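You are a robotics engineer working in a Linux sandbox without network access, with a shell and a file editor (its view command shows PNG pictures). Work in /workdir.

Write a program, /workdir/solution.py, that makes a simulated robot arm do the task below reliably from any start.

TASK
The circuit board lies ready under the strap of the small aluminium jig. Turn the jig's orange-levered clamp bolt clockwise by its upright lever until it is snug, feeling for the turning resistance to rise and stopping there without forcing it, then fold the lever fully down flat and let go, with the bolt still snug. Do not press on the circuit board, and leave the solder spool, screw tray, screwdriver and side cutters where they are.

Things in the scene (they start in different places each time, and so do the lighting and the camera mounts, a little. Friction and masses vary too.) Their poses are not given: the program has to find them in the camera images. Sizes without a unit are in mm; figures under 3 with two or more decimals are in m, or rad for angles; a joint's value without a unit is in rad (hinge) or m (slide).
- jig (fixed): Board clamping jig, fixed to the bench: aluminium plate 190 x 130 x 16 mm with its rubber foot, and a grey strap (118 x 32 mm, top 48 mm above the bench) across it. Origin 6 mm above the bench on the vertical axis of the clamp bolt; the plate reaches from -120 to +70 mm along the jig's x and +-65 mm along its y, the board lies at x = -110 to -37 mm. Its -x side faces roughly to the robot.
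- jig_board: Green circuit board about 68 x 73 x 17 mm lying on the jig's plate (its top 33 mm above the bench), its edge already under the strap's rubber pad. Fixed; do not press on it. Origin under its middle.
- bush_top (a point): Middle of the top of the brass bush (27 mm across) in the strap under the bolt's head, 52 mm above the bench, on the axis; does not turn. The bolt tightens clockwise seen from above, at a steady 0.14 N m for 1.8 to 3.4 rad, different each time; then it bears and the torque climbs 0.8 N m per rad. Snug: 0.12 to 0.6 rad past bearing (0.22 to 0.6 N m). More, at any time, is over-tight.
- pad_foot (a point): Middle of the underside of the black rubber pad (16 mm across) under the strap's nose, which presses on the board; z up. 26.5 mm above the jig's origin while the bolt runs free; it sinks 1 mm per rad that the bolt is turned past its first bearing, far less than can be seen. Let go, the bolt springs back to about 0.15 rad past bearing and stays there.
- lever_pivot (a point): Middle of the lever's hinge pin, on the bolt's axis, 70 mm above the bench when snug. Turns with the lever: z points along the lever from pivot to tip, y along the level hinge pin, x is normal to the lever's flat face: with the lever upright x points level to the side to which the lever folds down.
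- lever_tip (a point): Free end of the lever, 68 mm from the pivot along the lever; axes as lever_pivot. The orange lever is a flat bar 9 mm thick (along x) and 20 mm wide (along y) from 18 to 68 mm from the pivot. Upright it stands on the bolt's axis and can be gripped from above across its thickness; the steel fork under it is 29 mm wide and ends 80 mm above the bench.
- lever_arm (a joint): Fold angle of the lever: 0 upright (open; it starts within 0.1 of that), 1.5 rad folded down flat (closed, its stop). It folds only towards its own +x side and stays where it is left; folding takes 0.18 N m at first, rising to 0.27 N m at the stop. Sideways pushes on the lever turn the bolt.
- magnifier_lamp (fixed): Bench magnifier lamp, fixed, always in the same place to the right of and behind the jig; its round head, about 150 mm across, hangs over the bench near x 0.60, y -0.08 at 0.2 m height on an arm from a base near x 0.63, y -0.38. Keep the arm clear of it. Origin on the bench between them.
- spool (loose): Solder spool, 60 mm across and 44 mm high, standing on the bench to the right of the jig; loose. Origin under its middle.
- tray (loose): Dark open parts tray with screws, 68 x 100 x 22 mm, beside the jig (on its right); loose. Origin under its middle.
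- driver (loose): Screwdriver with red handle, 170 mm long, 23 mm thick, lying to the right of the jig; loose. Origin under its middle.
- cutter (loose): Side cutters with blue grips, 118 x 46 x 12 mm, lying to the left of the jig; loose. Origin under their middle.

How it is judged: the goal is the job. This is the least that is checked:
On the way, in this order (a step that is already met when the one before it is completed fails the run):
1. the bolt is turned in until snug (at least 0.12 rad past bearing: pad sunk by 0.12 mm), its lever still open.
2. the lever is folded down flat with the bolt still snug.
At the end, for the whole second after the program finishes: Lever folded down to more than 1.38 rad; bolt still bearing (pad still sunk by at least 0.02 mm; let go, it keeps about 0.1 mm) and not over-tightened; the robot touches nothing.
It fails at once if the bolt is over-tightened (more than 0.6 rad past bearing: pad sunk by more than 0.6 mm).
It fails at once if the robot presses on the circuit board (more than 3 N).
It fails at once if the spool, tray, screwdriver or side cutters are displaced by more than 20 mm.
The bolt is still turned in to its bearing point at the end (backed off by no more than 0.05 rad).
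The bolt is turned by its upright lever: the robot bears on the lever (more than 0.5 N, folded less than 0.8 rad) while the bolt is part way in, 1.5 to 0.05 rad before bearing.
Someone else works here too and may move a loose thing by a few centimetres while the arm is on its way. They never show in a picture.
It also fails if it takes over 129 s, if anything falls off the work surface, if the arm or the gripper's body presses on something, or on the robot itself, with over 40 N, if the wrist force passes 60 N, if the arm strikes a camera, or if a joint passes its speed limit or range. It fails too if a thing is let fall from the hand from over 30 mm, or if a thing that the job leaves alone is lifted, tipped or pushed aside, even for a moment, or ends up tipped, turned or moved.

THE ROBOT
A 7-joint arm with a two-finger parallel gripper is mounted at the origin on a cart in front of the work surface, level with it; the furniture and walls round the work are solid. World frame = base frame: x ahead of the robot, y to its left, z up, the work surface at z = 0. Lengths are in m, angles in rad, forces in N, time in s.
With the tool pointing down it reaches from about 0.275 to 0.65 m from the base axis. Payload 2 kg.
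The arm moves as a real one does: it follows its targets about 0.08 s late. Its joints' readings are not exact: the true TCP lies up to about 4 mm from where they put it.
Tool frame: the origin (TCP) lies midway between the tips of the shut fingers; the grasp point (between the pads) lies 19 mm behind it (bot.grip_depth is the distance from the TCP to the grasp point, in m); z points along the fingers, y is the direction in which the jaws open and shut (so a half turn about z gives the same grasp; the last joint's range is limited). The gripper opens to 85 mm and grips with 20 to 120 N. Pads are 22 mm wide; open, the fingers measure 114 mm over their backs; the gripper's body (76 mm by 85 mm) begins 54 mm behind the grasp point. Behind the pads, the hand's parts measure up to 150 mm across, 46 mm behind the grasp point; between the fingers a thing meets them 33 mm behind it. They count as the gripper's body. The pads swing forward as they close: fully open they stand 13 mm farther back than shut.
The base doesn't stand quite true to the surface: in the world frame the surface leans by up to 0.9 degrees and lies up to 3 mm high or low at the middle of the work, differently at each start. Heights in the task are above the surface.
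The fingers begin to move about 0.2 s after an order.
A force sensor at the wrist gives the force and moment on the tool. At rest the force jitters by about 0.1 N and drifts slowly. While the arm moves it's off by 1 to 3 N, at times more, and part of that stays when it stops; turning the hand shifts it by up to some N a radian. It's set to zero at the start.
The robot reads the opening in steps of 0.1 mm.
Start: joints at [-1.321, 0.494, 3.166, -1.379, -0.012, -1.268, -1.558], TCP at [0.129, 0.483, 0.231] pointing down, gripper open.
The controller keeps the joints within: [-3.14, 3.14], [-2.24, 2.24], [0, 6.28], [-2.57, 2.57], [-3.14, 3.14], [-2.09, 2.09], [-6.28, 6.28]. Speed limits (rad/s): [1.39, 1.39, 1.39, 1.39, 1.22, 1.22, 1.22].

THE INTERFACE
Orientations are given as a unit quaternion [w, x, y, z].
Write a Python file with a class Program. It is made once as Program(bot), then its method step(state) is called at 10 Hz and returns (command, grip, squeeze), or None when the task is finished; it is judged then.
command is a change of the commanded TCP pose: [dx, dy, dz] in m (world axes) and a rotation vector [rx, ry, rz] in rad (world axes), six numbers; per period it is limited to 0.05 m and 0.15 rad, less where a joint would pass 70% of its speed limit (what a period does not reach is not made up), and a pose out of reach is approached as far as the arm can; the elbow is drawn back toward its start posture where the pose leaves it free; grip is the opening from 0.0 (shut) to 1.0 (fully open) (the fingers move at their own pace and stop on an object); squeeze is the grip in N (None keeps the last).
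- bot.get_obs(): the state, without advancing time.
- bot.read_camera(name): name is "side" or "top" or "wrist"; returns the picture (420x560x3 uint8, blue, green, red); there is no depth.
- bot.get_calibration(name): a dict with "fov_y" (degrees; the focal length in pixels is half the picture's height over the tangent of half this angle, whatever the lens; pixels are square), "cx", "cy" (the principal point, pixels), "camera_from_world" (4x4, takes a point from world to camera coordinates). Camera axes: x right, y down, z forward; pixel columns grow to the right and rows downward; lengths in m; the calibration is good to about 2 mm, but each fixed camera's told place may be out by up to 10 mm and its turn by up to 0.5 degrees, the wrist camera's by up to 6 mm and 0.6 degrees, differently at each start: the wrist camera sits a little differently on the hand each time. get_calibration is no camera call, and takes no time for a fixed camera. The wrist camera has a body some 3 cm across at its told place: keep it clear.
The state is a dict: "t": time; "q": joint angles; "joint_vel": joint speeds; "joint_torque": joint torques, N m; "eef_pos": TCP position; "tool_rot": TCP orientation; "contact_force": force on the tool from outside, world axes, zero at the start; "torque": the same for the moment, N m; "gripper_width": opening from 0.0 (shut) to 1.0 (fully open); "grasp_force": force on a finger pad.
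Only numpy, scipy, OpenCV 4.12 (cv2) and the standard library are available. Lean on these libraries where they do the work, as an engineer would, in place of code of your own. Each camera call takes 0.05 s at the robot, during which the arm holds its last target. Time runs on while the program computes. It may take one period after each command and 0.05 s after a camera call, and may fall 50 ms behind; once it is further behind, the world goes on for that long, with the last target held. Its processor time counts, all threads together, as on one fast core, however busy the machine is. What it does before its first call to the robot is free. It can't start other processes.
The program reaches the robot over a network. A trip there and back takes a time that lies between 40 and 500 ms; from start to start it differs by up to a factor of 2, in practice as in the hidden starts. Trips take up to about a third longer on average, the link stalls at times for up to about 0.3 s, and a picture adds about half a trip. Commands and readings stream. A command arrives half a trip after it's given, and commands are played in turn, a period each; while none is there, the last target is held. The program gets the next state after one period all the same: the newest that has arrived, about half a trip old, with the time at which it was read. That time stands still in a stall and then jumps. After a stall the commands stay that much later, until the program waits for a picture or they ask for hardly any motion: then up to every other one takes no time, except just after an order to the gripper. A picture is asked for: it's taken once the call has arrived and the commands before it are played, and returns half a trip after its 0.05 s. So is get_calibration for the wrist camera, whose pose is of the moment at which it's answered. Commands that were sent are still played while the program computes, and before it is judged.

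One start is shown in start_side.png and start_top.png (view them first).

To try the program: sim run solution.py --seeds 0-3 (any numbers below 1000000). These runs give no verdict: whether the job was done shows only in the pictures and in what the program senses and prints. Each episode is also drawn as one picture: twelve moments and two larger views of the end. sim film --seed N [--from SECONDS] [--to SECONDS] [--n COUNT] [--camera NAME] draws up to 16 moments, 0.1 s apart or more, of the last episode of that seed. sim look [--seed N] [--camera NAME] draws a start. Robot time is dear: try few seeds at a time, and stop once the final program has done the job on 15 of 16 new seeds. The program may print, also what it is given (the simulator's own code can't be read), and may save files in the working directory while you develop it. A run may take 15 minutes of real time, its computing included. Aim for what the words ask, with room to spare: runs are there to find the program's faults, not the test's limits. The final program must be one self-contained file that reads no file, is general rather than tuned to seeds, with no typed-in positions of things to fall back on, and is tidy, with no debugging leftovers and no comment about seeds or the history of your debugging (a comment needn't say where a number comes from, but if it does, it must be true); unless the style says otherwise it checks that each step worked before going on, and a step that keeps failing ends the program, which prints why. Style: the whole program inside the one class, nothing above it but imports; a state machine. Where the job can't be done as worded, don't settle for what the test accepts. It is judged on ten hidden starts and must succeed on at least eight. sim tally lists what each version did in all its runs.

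View /workdir/start_side.png

View /workdir/start_top.png

```bash
cd /workdir; ls -la; sim --help; sim run --help; sim look --help; sim film --help; nproc; python3 -V
```

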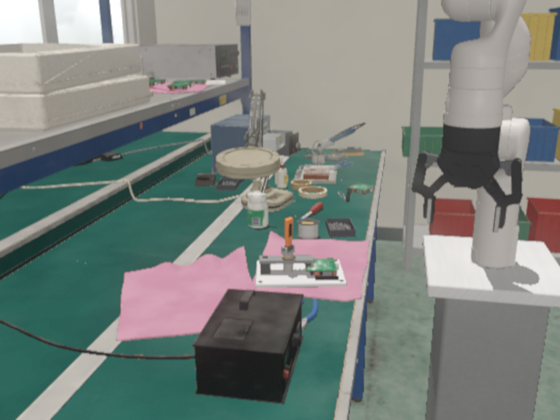

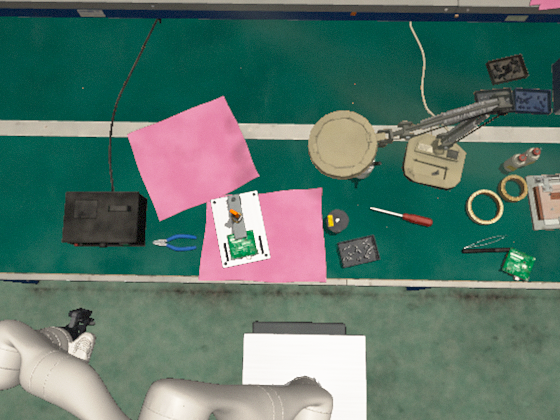

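```text
total 648
drwxr-xr-x  3 agent agent   4096 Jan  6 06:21 .
drwxr-xr-x 23 root  root    4096 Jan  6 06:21 ..
drwxr-xr-x  2 agent agent   4096 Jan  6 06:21 pics
-rw-r--r--  1 agent agent 254048 Jan  1  1970 start_side.png
-rw-r--r--  1 agent agent 392853 Jan  1  1970 start_top.png
usage: sim [-h] {run,look,film,tally} ...

positional arguments:
  {run,look,film,tally}

options:
  -h, --help            show this help message and exit
usage: sim run [-h] [--seeds SEEDS] [--film] program

positional arguments:
  program

options:
  -h, --help     show this help message and exit
  --seeds SEEDS
  --film
usage: sim look [-h] [--seed SEED] [--camera CAMERA]

options:
  -h, --help       show this help message and exit
  --seed SEED
  --camera CAMERA
usage: sim film [-h] [--seed SEED] [--from START] [--to STOP] [--n N]
                [--camera CAMERA]

options:
  -h, --help       show this help message and exit
  --seed SEED
  --from START
  --to STOP
  --n N
  --camera CAMERA
4
Python 3.13.15
```

```bash
cd /workdir; sim look --seed 1; sim look --seed 2 --camera wrist; sim look --seed 3 --camera top; ls pics; sim tally; python3 -c "import cv2,scipy,numpy;print(cv2.__version__,scipy.__version__)"; python3 -c "import matplotlib"
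```

```text
picture: /workdir/pics/look_1.png
picture: /workdir/pics/look_2.png
picture: /workdir/pics/look_3.png
look_1.png
look_2.png
look_3.png
no runs yet
4.12.0 1.16.1
Traceback (most recent call last):
  File "<string>", line 1, in <module>
    import matplotlib
ModuleNotFoundError: No module named 'matplotlib'
```

View /workdir/pics/look_1.png

View /workdir/pics/look_2.png

View /workdir/pics/look_3.png

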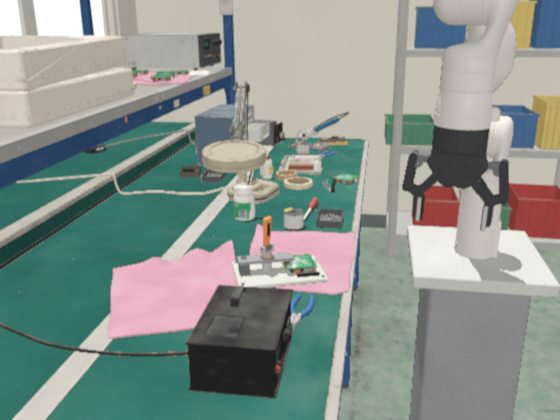

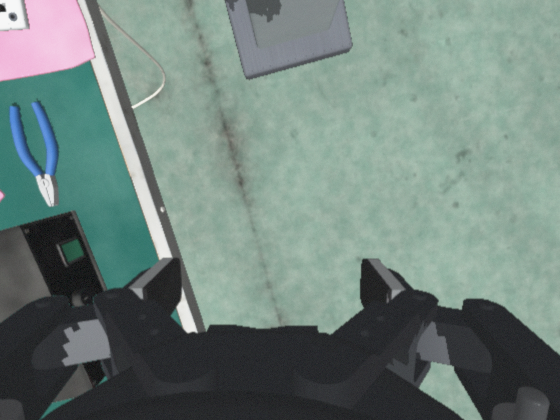

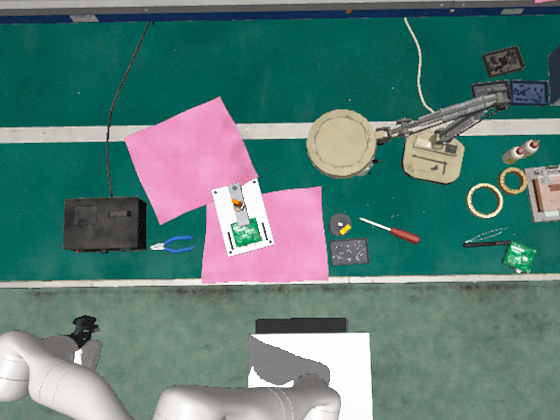

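```bash
mkdir -p /workdir/dev/d; cd /workdir; cat > dev/ex1.py <<'E'
import numpy as np, cv2, pickle, time
from scipy.spatial.transform import Rotation as R
class Program:
    def __init__(s,bot):
        s.bot=bot; s.g=s.run(); s.grip=1.0; s.log=[]; s.shots=[]
    def step(s,st):
        s.st=st; s.log.append(st)
        try: c=next(s.g)
        except StopIteration:
            pickle.dump((s.log,s.shots),open('/workdir/dev/d/ex1_%d.pkl'%int(time.time()*1000),'wb')); return None
        return c,s.grip,None
    def rot(s): return R.from_quat(s.st['tool_rot'],scalar_first=True)
    def shot(s,n):
        im=s.bot.read_camera(n); c=s.bot.get_calibration(n); s.shots.append((n,im,c,s.bot.get_obs())); return im,c
    def move(s,p,r):
        dp=p-s.p; dr=(r*s.r.inv()).as_rotvec()
        n=int(max(np.linalg.norm(dp)/0.015,np.linalg.norm(dr)/0.06,3))+1
        for i in range(n): yield np.r_[dp,dr]/n
        s.p=p;s.r=r
        for i in range(10): yield np.zeros(6)
        print(round(s.st['t'],2),'err',(s.st['eef_pos']-p).round(4),(s.rot()*r.inv()).as_rotvec().round(3),'q',np.round(s.st['q'],2),np.round(s.st['contact_force'],2),np.round(s.st['torque'],3))
    def run(s):
        s.p=np.array(s.st['eef_pos']); s.r=s.rot(); print(s.st, s.r.as_matrix(), s.bot.grip_depth)
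        for n in ['side','wrist','top']:
            im,c=s.shot(n); print(n,c,np.linalg.inv(c['camera_from_world']))
        h=cv2.cvtColor(im,cv2.COLOR_BGR2HSV); m=cv2.inRange(h,(6,150,120),(18,255,255)); m[:150]=0;m[300:]=0;m[:,:170]=0;m[:,310:]=0
        v,u=np.nonzero(m); f=210/np.tan(np.radians(c['fov_y']/2)); T=np.linalg.inv(c['camera_from_world'])
        d=T[:3,:3]@[(u.mean()-c['cx'])/f,(v.mean()-c['cy'])/f,1]; L=T[:3,3]+d*(0.12-T[2,3])/d[2]; print('L',L,len(u))
        down=lambda a:R.from_euler('z',a)*R.from_euler('x',np.pi)
        y0=np.arctan2(*s.r.as_matrix()[[1,0],0]); print('yaw0',y0)
        yield from s.move(np.array([L[0],L[1],0.24]),down(y0)); s.shot('wrist')
        for k in range(4):
            yield from s.move(np.array([L[0],L[1],0.17]),down(y0-k*np.pi/2)); s.shot('wrist')
        s.shot('side')
E
sim run dev/ex1.py --seeds 0; ls dev/d
```

```text
seed 0: ran (22.85 s)
  peaks (forces smoothed over 0.04 s; joint_speed as a share of its limit): {'wrist_N': 1.83, 'joint_speed': 0.47}
  printed:
    {'t': 0.0, 'q': array([-1.3213081 ,  0.49449754,  3.16591557, -1.37899537, -0.01210017,
           -1.26831966, -1.55808465]), 'joint_vel': array([-0.00179393, -0.00072869, -0.00146989, -0.00043279,  0.00082855,
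            0.00259957,  0.00015731]), 'joint_torque': array([ 4.07968104e-02, -1.82561884e+01, -7.06979764e-02,  8.50973044e+00,
            6.43652314e-03,  3.46254570e-02,  9.07079227e-03]), 'eef_pos': array([0.12940264, 0.48293434, 0.23129795]), 'tool_rot': array([ 1.93970798e-05,  7.93351154e-01,  6.08764277e-01, -3.26620651e-05]), 'contact_force': array([0., 0., 0.]), 'torque': array([-0.00154132, -0.00099698, -0.00231839]), 'grasp_force': 0.0, 'gripper_width': 0.9998126463700234} [[ 2.58812109e-01  9.65927684e-01 -2.82084756e-05]
     [ 9.65927682e-01 -2.58812111e-01 -7.05443882e-05]
     [-7.54414727e-05 -8.98960557e-06 -9.99999997e-01]] 0.0187
    side {'fov_y': 41.06198441536851, 'cx': 278.5166075323741, 'cy': 209.09156215086378, 'camera_from_world': array([[-0.98215044, -0.18770004, -0.01221548,  0.47181866],
           [-0.04736225,  0.30963026, -0.94967674,  0.10592432],
           [ 0.18203664, -0.93214687, -0.31299339,  1.32149371],
           [ 0.        ,  0.        ,  0.        ,  1.        ]])} [[-0.98215044 -0.04736225  0.18203664  0.22785344]
     [-0.18770004  0.30963026 -0.93214687  1.28758924]
     [-0.01221548 -0.94967674 -0.31299339  0.51997616]
     [ 0.          0.          0.          1.        ]]
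    wrist {'fov_y': 66.92403568419746, 'cx': 280.3061671819225, 'cy': 217.9259183717544, 'camera_from_world': array([[-9.66152346e-01,  2.57972017e-01, -2.88783083e-04,
            -6.99174002e-03],
           [ 2.52282315e-01,  9.45076002e-01,  2.07809973e-01,
            -5.15062290e-01],
           [ 5.38820798e-02,  2.00703238e-01, -9.78169173e-01,
             2.85379918e-01],
           [ 0.00000000e+00,  0.00000000e+00,  0.00000000e+00,
             1.00000000e+00]])} [[-9.66152346e-01  2.52282315e-01  5.38820798e-02  1.07809157e-01]
     [ 2.57972017e-01  9.45076002e-01  2.00703238e-01  4.31300010e-01]
     [-2.88783083e-04  2.07809973e-01 -9.78169173e-01  3.86182900e-01]
     [ 0.00000000e+00  0.00000000e+00  0.00000000e+00  1.00000000e+00]]
    top {'fov_y': 43.746397288016816, 'cx': 281.893214394802, 'cy': 206.0936569608386, 'camera_from_world': array([[-2.72951215e-04, -9.99980741e-01, -6.20027644e-03,
             7.13669485e-02],
           [-9.80898880e-01,  1.47379884e-03, -1.94512765e-01,
             5.02448729e-01],
           [ 1.94518156e-01,  6.02875172e-03, -9.80880391e-01,
             1.32633182e+00],
           [ 0.00000000e+00,  0.00000000e+00,  0.00000000e+00,
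             1.00000000e+00]])} [[-2.72951215e-04 -9.80898880e-01  1.94518156e-01  2.34875256e-01]
     [-9.99980741e-01  1.47379884e-03  6.02875172e-03  6.26289404e-02]
     [-6.20027644e-03 -1.94512765e-01 -9.80880391e-01  1.39914806e+00]
     [ 0.00000000e+00  0.00000000e+00  0.00000000e+00  1.00000000e+00]]
    L [0.47326412 0.1431834  0.12      ] 25
    yaw0 1.309004118842979
    5.47 err [ 0. -0. -0.] [ 0. -0. -0.] q [-0.36  0.47  3.25 -1.38 -0.05 -1.29 -0.51] [-0.38 -0.05 -0.13] [-0.002  0.007  0.   ]
    7.59 err [ 0. -0. -0.] [ 0. -0. -0.] q [-0.33  0.54  3.21 -1.52 -0.04 -1.09 -0.52] [-0.06  0.22 -0.21] [0.009 0.003 0.004]
    11.88 err [-0.  0. -0.] [ 0.  0. -0.] q [-0.44  0.54  3.37 -1.52 -0.13 -1.1  -2.01] [ 3.09 -5.21 -0.4 ] [-0.109 -0.067 -0.053]
    16.18 err [-0.  0. -0.] [-0. -0.  0.] q [-0.46  0.54  3.41 -1.52 -0.16 -1.1  -3.56] [-1.72 -8.79 -0.22] [-0.185  0.027 -0.085]
    20.49 err [-0. -0. -0.] [-0.  0. -0.] q [-0.47  0.54  3.42 -1.52 -0.16 -1.1  -5.13] [-5.47 -3.48 -0.2 ] [-0.074  0.116 -0.03 ]
seed 0 drawn, picture: /workdir/pics/film_1_0.png
1 run
ex1_1799216722937.pkl
```

```bash
cd /workdir; cat > dev/v1.py <<'E'
import pickle,glob,cv2,numpy as np
log,sh=pickle.load(open(glob.glob('dev/d/ex1*')[0],'rb'))
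W=[s[1] for s in sh[3:]]
cv2.imwrite('dev/a.png',np.vstack([np.hstack(W[:3]),np.hstack(W[3:6])]))
from scipy.spatial.transform import Rotation as R
for n,im,c,st in sh:
    if n=='wrist':
        T=np.linalg.inv(c['camera_from_world']); r=R.from_quat(st['tool_rot'],scalar_first=True).as_matrix()
        print(r.T@(T[:3,3]-st['eef_pos']), (r.T@T[:3,:3]).round(3).tolist())
for s in log[::3]: print(round(s['t'],2),s['q'][6].round(2),s['contact_force'].round(2),s['torque'].round(3),s['joint_torque'][6].round(3))
E
python3 dev/v1.py
```

View /workdir/dev/a.png

```text
[-0.05547695 -0.00749676 -0.15488582] [[-0.001, 0.978, 0.208], [-1.0, -0.001, 0.0], [0.0, -0.208, 0.978]]
[-0.05547522 -0.00749753 -0.15487835] [[-0.001, 0.978, 0.208], [-1.0, -0.001, 0.0], [0.0, -0.208, 0.978]]
[-0.05547858 -0.00749084 -0.15488513] [[-0.001, 0.978, 0.208], [-1.0, -0.001, 0.0], [0.0, -0.208, 0.978]]
[-0.05547871 -0.00749652 -0.1548833 ] [[-0.001, 0.978, 0.208], [-1.0, -0.001, 0.0], [0.0, -0.208, 0.978]]
[-0.05547803 -0.00748341 -0.15488399] [[-0.001, 0.978, 0.208], [-1.0, -0.001, 0.0], [0.0, -0.208, 0.978]]
[-0.05547874 -0.00748143 -0.15489271] [[-0.001, 0.978, 0.208], [-1.0, -0.001, 0.0], [0.0, -0.208, 0.978]]
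0.0 -1.56 [0. 0. 0.] [-0.002 -0.001 -0.002] 0.009
1.48 -1.56 [-1.83  1.93 -0.06] [0.138 0.14  0.009] 1.048
1.79 -1.47 [-0.94  0.49 -0.64] [0.002 0.    0.004] 0.068
2.09 -1.39 [-0.22  0.45 -0.41] [ 0.009  0.003 -0.001] 0.058
2.39 -1.29 [-0.66 -0.33 -0.58] [ 0.007  0.007 -0.006] 0.049
2.69 -1.19 [-0.81 -0.   -0.41] [-0.001  0.01   0.002] 0.063
2.99 -1.08 [-0.39 -0.9  -0.09] [ 0.008  0.008 -0.   ] 0.051
3.29 -0.98 [ 0.02 -0.07 -0.47] [0.007 0.009 0.   ] 0.058
3.59 -0.87 [-0.4   0.64 -0.3 ] [ 0.013 -0.003 -0.008] 0.03
3.89 -0.77 [ 0.19  0.23 -0.78] [ 0.009  0.009 -0.001] 0.025
4.19 -0.67 [ 0.43 -0.73 -0.04] [ 0.009  0.009 -0.004] 0.02
4.49 -0.58 [ 0.11  0.67 -0.45] [-0.002 -0.001 -0.001] 0.006
4.78 -0.51 [ 1.01 -2.2   0.07] [-0.121 -0.125 -0.007] -1.091
5.08 -0.51 [-0.24  0.07 -0.32] [ 0.008  0.006 -0.001] -0.012
5.39 -0.51 [-0.4   0.   -0.13] [0.006 0.008 0.   ] -0.012
6.28 -0.51 [-0.3  -0.04 -0.2 ] [-0.003 -0.002  0.007] -0.006
6.58 -0.51 [-1.06 -0.31  0.01] [ 0.015  0.025 -0.003] 0.015
6.89 -0.51 [-0.13 -0.1  -1.29] [0.002 0.013 0.003] -0.025
7.2 -0.52 [-0.27  0.43 -0.05] [ 0.017  0.003 -0.007] -0.002
7.49 -0.52 [-0.1   0.22 -0.19] [ 0.009 -0.    -0.001] -0.008
8.37 -0.52 [-0.03  0.19 -0.21] [ 0.005 -0.005  0.002] 0.005
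8.68 -0.64 [ 0.67 -0.45 -0.5 ] [ 0.006 -0.008 -0.007] -0.066
8.97 -0.79 [ 0.64 -1.3   0.49] [-0.015 -0.025  0.003] -0.064
9.27 -0.95 [ 2.13 -0.67  0.21] [ 0.005 -0.031 -0.012] -0.085
9.55 -1.1 [ 2.32 -1.24 -0.43] [-0.019 -0.037 -0.004] -0.074
9.88 -1.25 [ 2.44 -1.81  0.09] [-0.046 -0.064 -0.026] -0.057
10.18 -1.42 [ 3.02 -2.07 -0.2 ] [-0.052 -0.068 -0.022] -0.085
10.47 -1.58 [ 3.99 -2.66 -0.3 ] [-0.057 -0.081 -0.031] -0.08
10.78 -1.75 [ 2.74 -4.56  0.36] [-0.075 -0.071 -0.036] -0.092
11.07 -1.91 [ 3.25 -4.77 -0.88] [-0.099 -0.072 -0.046] -0.069
11.38 -1.99 [ 2.99 -5.3  -0.38] [-0.11  -0.067 -0.05 ] -0.005
11.67 -2.0 [ 3.   -5.22 -0.29] [-0.106 -0.064 -0.052] 0.0
12.57 -2.02 [ 3.29 -4.96 -0.38] [-0.104 -0.072 -0.048] -0.006
12.88 -2.09 [ 2.87 -5.18  0.09] [-0.107 -0.078 -0.049] -0.101
13.18 -2.24 [ 3.05 -5.93  0.36] [-0.124 -0.07  -0.06 ] -0.069
13.48 -2.41 [ 2.03 -6.39 -0.04] [-0.14  -0.059 -0.067] -0.083
13.78 -2.57 [ 2.19 -7.48  0.41] [-0.152 -0.061 -0.067] -0.057
14.07 -2.73 [ 1.86 -7.58  0.57] [-0.173 -0.041 -0.076] -0.077
14.38 -2.91 [ 1.12 -9.13  0.19] [-0.19  -0.038 -0.08 ] -0.079
14.68 -3.07 [ 0.42 -8.29 -0.37] [-0.174 -0.027 -0.083] -0.087
14.98 -3.24 [-1.14 -8.57 -0.54] [-0.183  0.015 -0.082] -0.074
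15.28 -3.41 [-1.11 -8.82 -0.38] [-0.193  0.02  -0.083] -0.064
15.58 -3.53 [-1.83 -9.07 -0.2 ] [-0.195  0.027 -0.086] 0.067
15.88 -3.55 [-1.67 -8.86 -0.14] [-0.191  0.029 -0.081] 0.011
16.18 -3.56 [-1.72 -8.79 -0.22] [-0.185  0.027 -0.085] 0.007
17.07 -3.58 [-1.65 -9.   -0.19] [-0.179  0.031 -0.074] -2.204
17.39 -3.74 [-2.41 -8.73 -0.36] [-0.192  0.042 -0.076] -0.079
17.68 -3.91 [-3.99 -7.62 -0.09] [-0.171  0.063 -0.081] -0.084
17.99 -4.08 [-4.29 -7.12 -0.06] [-0.158  0.068 -0.066] -0.082
18.29 -4.25 [-3.71 -7.44  0.12] [-0.158  0.072 -0.059] -0.079
18.58 -4.41 [-5.12 -6.19  0.06] [-0.146  0.1   -0.052] -0.078
18.88 -4.57 [-5.02 -5.38 -0.31] [-0.139  0.095 -0.044] -0.061
19.18 -4.74 [-6.34 -5.06  0.14] [-0.102  0.126 -0.045] -0.086
19.48 -4.91 [-5.86 -4.38 -0.02] [-0.091  0.116 -0.03 ] -0.091
19.78 -5.08 [-5.35 -3.59 -0.19] [-0.086  0.111 -0.043] 1.915
20.08 -5.11 [-5.54 -3.38 -0.15] [-0.076  0.116 -0.034] 0.006
20.39 -5.12 [-5.45 -3.48 -0.05] [-0.078  0.126 -0.026] 0.001
```

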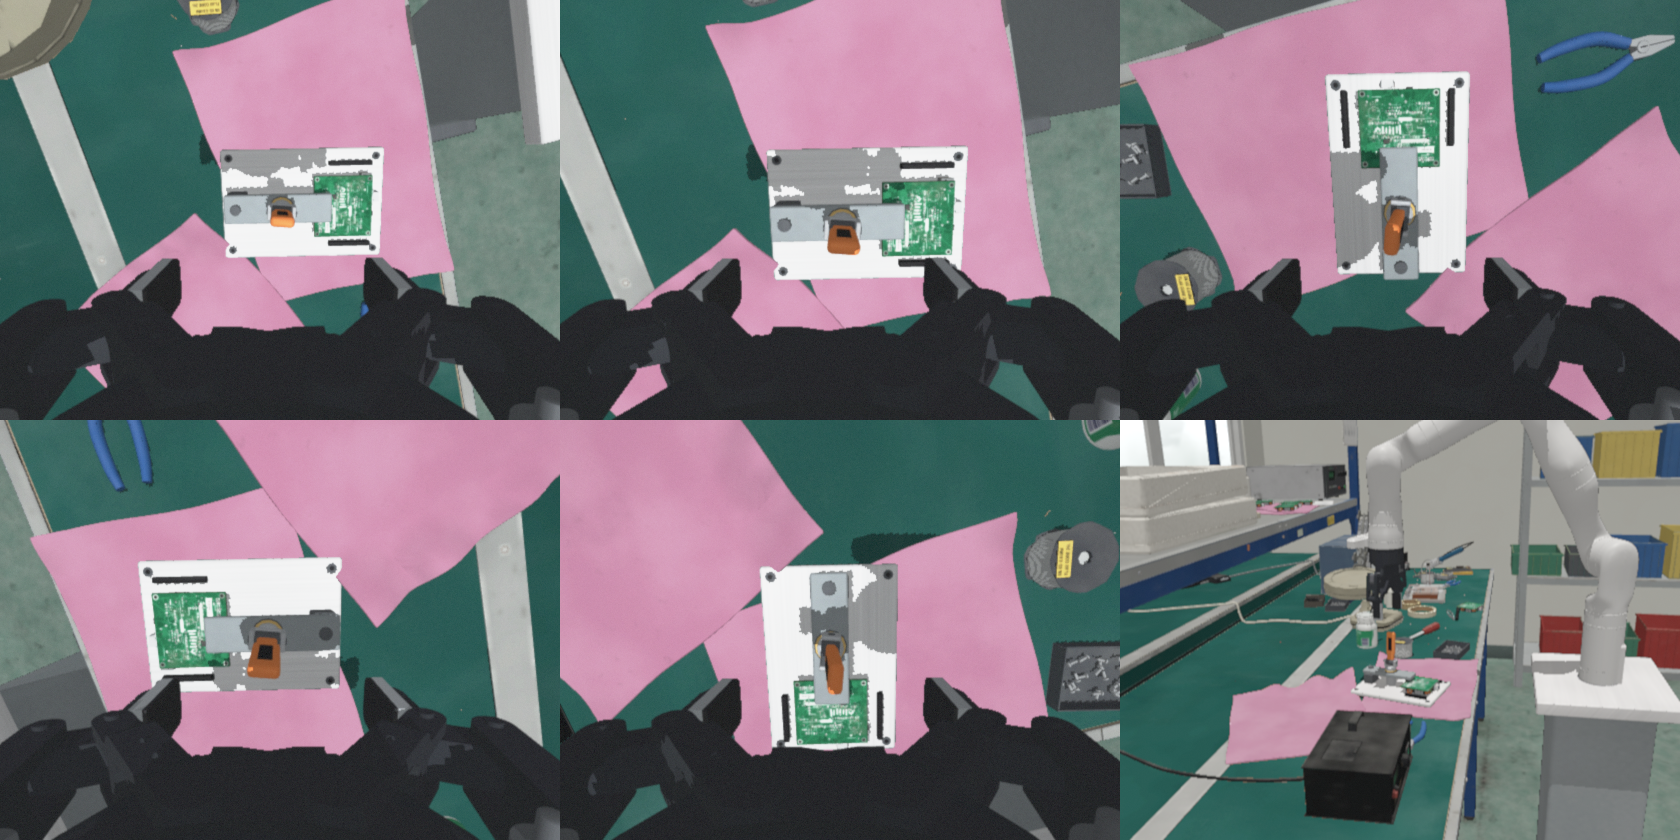

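```bash
cd /workdir; cat > dev/v2.py <<'E'
import pickle,glob,cv2,numpy as np
log,sh=pickle.load(open(glob.glob('dev/d/ex1*')[0],'rb'))
W=[]
for s,(u,v) in zip([sh[0],sh[2]]+sh[4:8],[(289,240),(236,214),(283,228),(277,222),(265,228),(272,240)]):
    W.append(cv2.resize(s[1][v-45:v+45,u-45:u+45],None,fx=6,fy=6,interpolation=cv2.INTER_CUBIC))
cv2.imwrite('dev/a.png',np.vstack([np.hstack(W[:3]),np.hstack(W[3:6])]))
E
python3 dev/v2.py
```

View /workdir/dev/a.png

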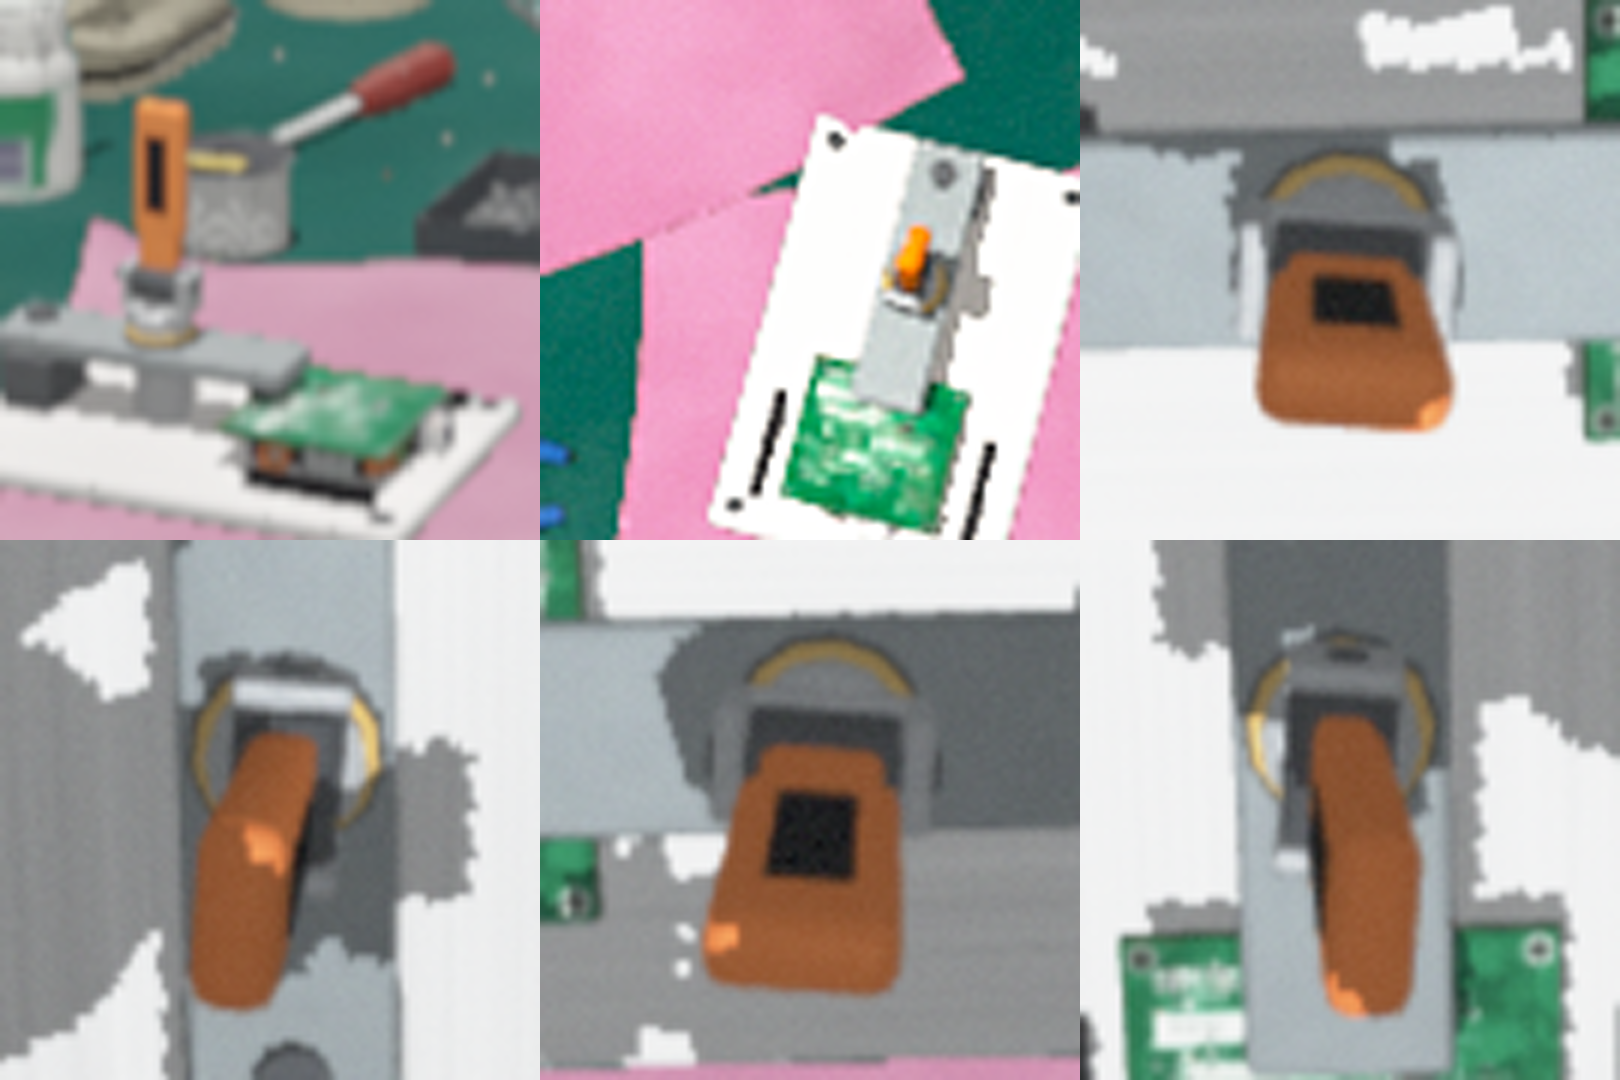

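```bash
cd /workdir; cat > dev/fit.py <<'E'
import pickle,glob,cv2,numpy as np,time
from scipy.spatial.transform import Rotation as R
from scipy.optimize import least_squares
log,sh=pickle.load(open(glob.glob('dev/d/ex1*')[0],'rb'))
A=np.linspace(0,2*np.pi,32,endpoint=False); D=np.c_[np.cos(A),np.sin(A)]
V=[]
def mask(im):
    h=cv2.cvtColor(im,cv2.COLOR_BGR2HSV); return cv2.inRange(h,(5,120,60),(17,255,255))
for n,im,c,st in sh:
    m=mask(im); k,l,s,ce=cv2.connectedComponentsWithStats(m)
    print(n,[(ce[i].round().tolist(),int(s[i,4]),cv2.cvtColor(im,cv2.COLOR_BGR2HSV)[l==i].mean(0).round().tolist()) for i in range(1,k) if s[i,4]>7])
for n,im,c,st in sh[3:8]:
    big=cv2.resize(im,None,fx=3,fy=3,interpolation=cv2.INTER_LINEAR)
    m=cv2.morphologyEx(mask(big),cv2.MORPH_OPEN,np.ones((5,5),np.uint8)); k,l,s,ce=cv2.connectedComponentsWithStats(m); i=1+np.argmax(s[1:,4])
    v,u=np.nonzero(l==i); P=(np.c_[u,v]+.5)/3-.5
    V.append((np.array(c['camera_from_world']),210/np.tan(np.radians(c['fov_y']/2)),np.array([c['cx'],c['cy']]),(P@D.T).max(0),im,P))
def sup(x,v,shape):
    T,f,c=v[:3]; rad,neckw,neck0,grow,low=shape
    pts=[[a*(4.5-rad),b*(10-rad),z] for a in(-1,1) for b in(-1,1) for z in(low+rad,68-rad)]+[[a*(4.5-rad),b*(neckw-rad),neck0+rad] for a in(-1,1) for b in(-1,1)]
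    W=R.from_euler('ZY',x[3:5]).apply(np.array(pts)*1e-3)+x[:3]
    C=R.from_rotvec(x[8:11]).apply(W@T[:3,:3].T+T[:3,3])+x[5:8]
    return (((C[:,:2]/C[:,2:])*f+c)@D.T+(f*rad*1e-3/C[:,2:])).max(0)+grow
def res(x):
    s=x[11:]
    return np.r_[np.concatenate([sup(x,v,s)-v[3] for v in V])/.8,x[5:8]/.003,x[8:11]/.005,(x[2]-.07)/.003]
x0=np.r_[.473,.143,.07,1.3,0,np.zeros(6),2,7,10,0,18]
t=time.time();r=least_squares(res,x0,x_scale=np.r_[[.001]*3,.02,.02,[.001]*3,[.005]*3,[1]*5]);print(time.time()-t,r.x.round(4),np.std(r.fun[:160])*.8)
print(np.sqrt(np.diag(np.linalg.inv(r.jac.T@r.jac))).round(4))
for v in V: print((sup(r.x,v,r.x[11:])-v[3]).round(1))
E
python3 dev/fit.py
```

```text
side [([304.0, 176.0], 61, [9.0, 132.0, 114.0]), ([271.0, 225.0], 188, [12.0, 157.0, 183.0]), ([289.0, 271.0], 11, [11.0, 127.0, 127.0])]
wrist []
top [([357.0, 17.0], 13, [11.0, 180.0, 135.0]), ([525.0, 188.0], 52, [16.0, 138.0, 121.0]), ([542.0, 205.0], 114, [10.0, 166.0, 112.0]), ([499.0, 205.0], 46, [16.0, 139.0, 124.0]), ([557.0, 199.0], 19, [10.0, 128.0, 159.0]), ([253.0, 213.0], 25, [13.0, 208.0, 185.0])]
wrist [([282.0, 219.0], 319, [13.0, 154.0, 199.0])]
wrist [([283.0, 241.0], 671, [11.0, 161.0, 150.0])]
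wrist [([273.0, 232.0], 652, [11.0, 164.0, 148.0])]
wrist [([264.0, 240.0], 949, [11.0, 162.0, 144.0])]
wrist [([274.0, 249.0], 679, [11.0, 163.0, 145.0])]
side [([304.0, 176.0], 63, [9.0, 133.0, 106.0]), ([271.0, 225.0], 191, [12.0, 160.0, 158.0]), ([289.0, 271.0], 12, [11.0, 129.0, 115.0]), ([307.0, 272.0], 8, [12.0, 131.0, 119.0])]
0.13044476509094238 [ 4.68500e-01  1.48300e-01  7.23000e-02  1.23740e+00 -7.67000e-02
  4.20000e-03  3.80000e-03 -1.50000e-03  2.00000e-03 -5.70000e-03
 -1.90000e-03  2.86520e+00  8.33810e+00  3.94590e+00 -8.93800e-01
  1.50506e+01] 0.19026248533482476
[1.0000e-04 2.0000e-04 2.4000e-03 1.1600e-02 2.9000e-03 5.0000e-04
 1.1000e-03 2.4000e-03 3.0000e-03 2.0000e-03 4.9000e-03 3.9580e-01
 3.2740e-01 1.7570e+00 1.9900e-01 3.0574e+00]
[ 0.1  0.   0.1  0.2  0.2  0.1  0.1  0.2  0.1 -0.1  0.   0.1 -0.  -0.1
 -0.1 -0.1 -0.1 -0.1 -0.1 -0.   0.1 -0.  -0.1 -0.   0.1 -0.  -0.2 -0.3
  0.2  0.1  0.   0.1]
[ 0.4  0.   0.2  0.2  0.1  0.1  0.1 -0.1 -0.2  0.2  0.3  0.3  0.2  0.3
  0.3  0.2  0.4  0.   0.1  0.2 -0.1 -0.2 -0.1 -0.   0.2 -0.1  0.  -0.1
  0.2  0.3  0.3  0.6]
[ 0.  -0.  -0.3 -0.1 -0.2 -0.1 -0.1 -0.1 -0.  -0.3  0.   0.   0.2  0.2
  0.3  0.2 -0.   0.   0.1 -0.2 -0.1 -0.1 -0.3 -0.2  0.   0.2  0.  -0.1
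 -0.2 -0.1 -0.2 -0.1]
[-0.4 -0.6 -0.4 -0.3 -0.3 -0.3 -0.1 -0.1 -0.  -0.  -0.   0.1  0.   0.1
  0.2  0.1 -0.2 -0.2 -0.2 -0.1 -0.5 -0.4 -0.2 -0.1 -0.  -0.1  0.   0.1
  0.2  0.2  0.4  0.1]
[ 0.1 -0.2  0.1  0.   0.   0.1  0.2  0.1 -0.2 -0.3 -0.2 -0.2 -0.2 -0.2
 -0.1 -0.2  0.2 -0.1  0.   0.1  0.1  0.1  0.2  0.3  0.4  0.2  0.2 -0.
 -0.1  0.1 -0.2  0. ]
```

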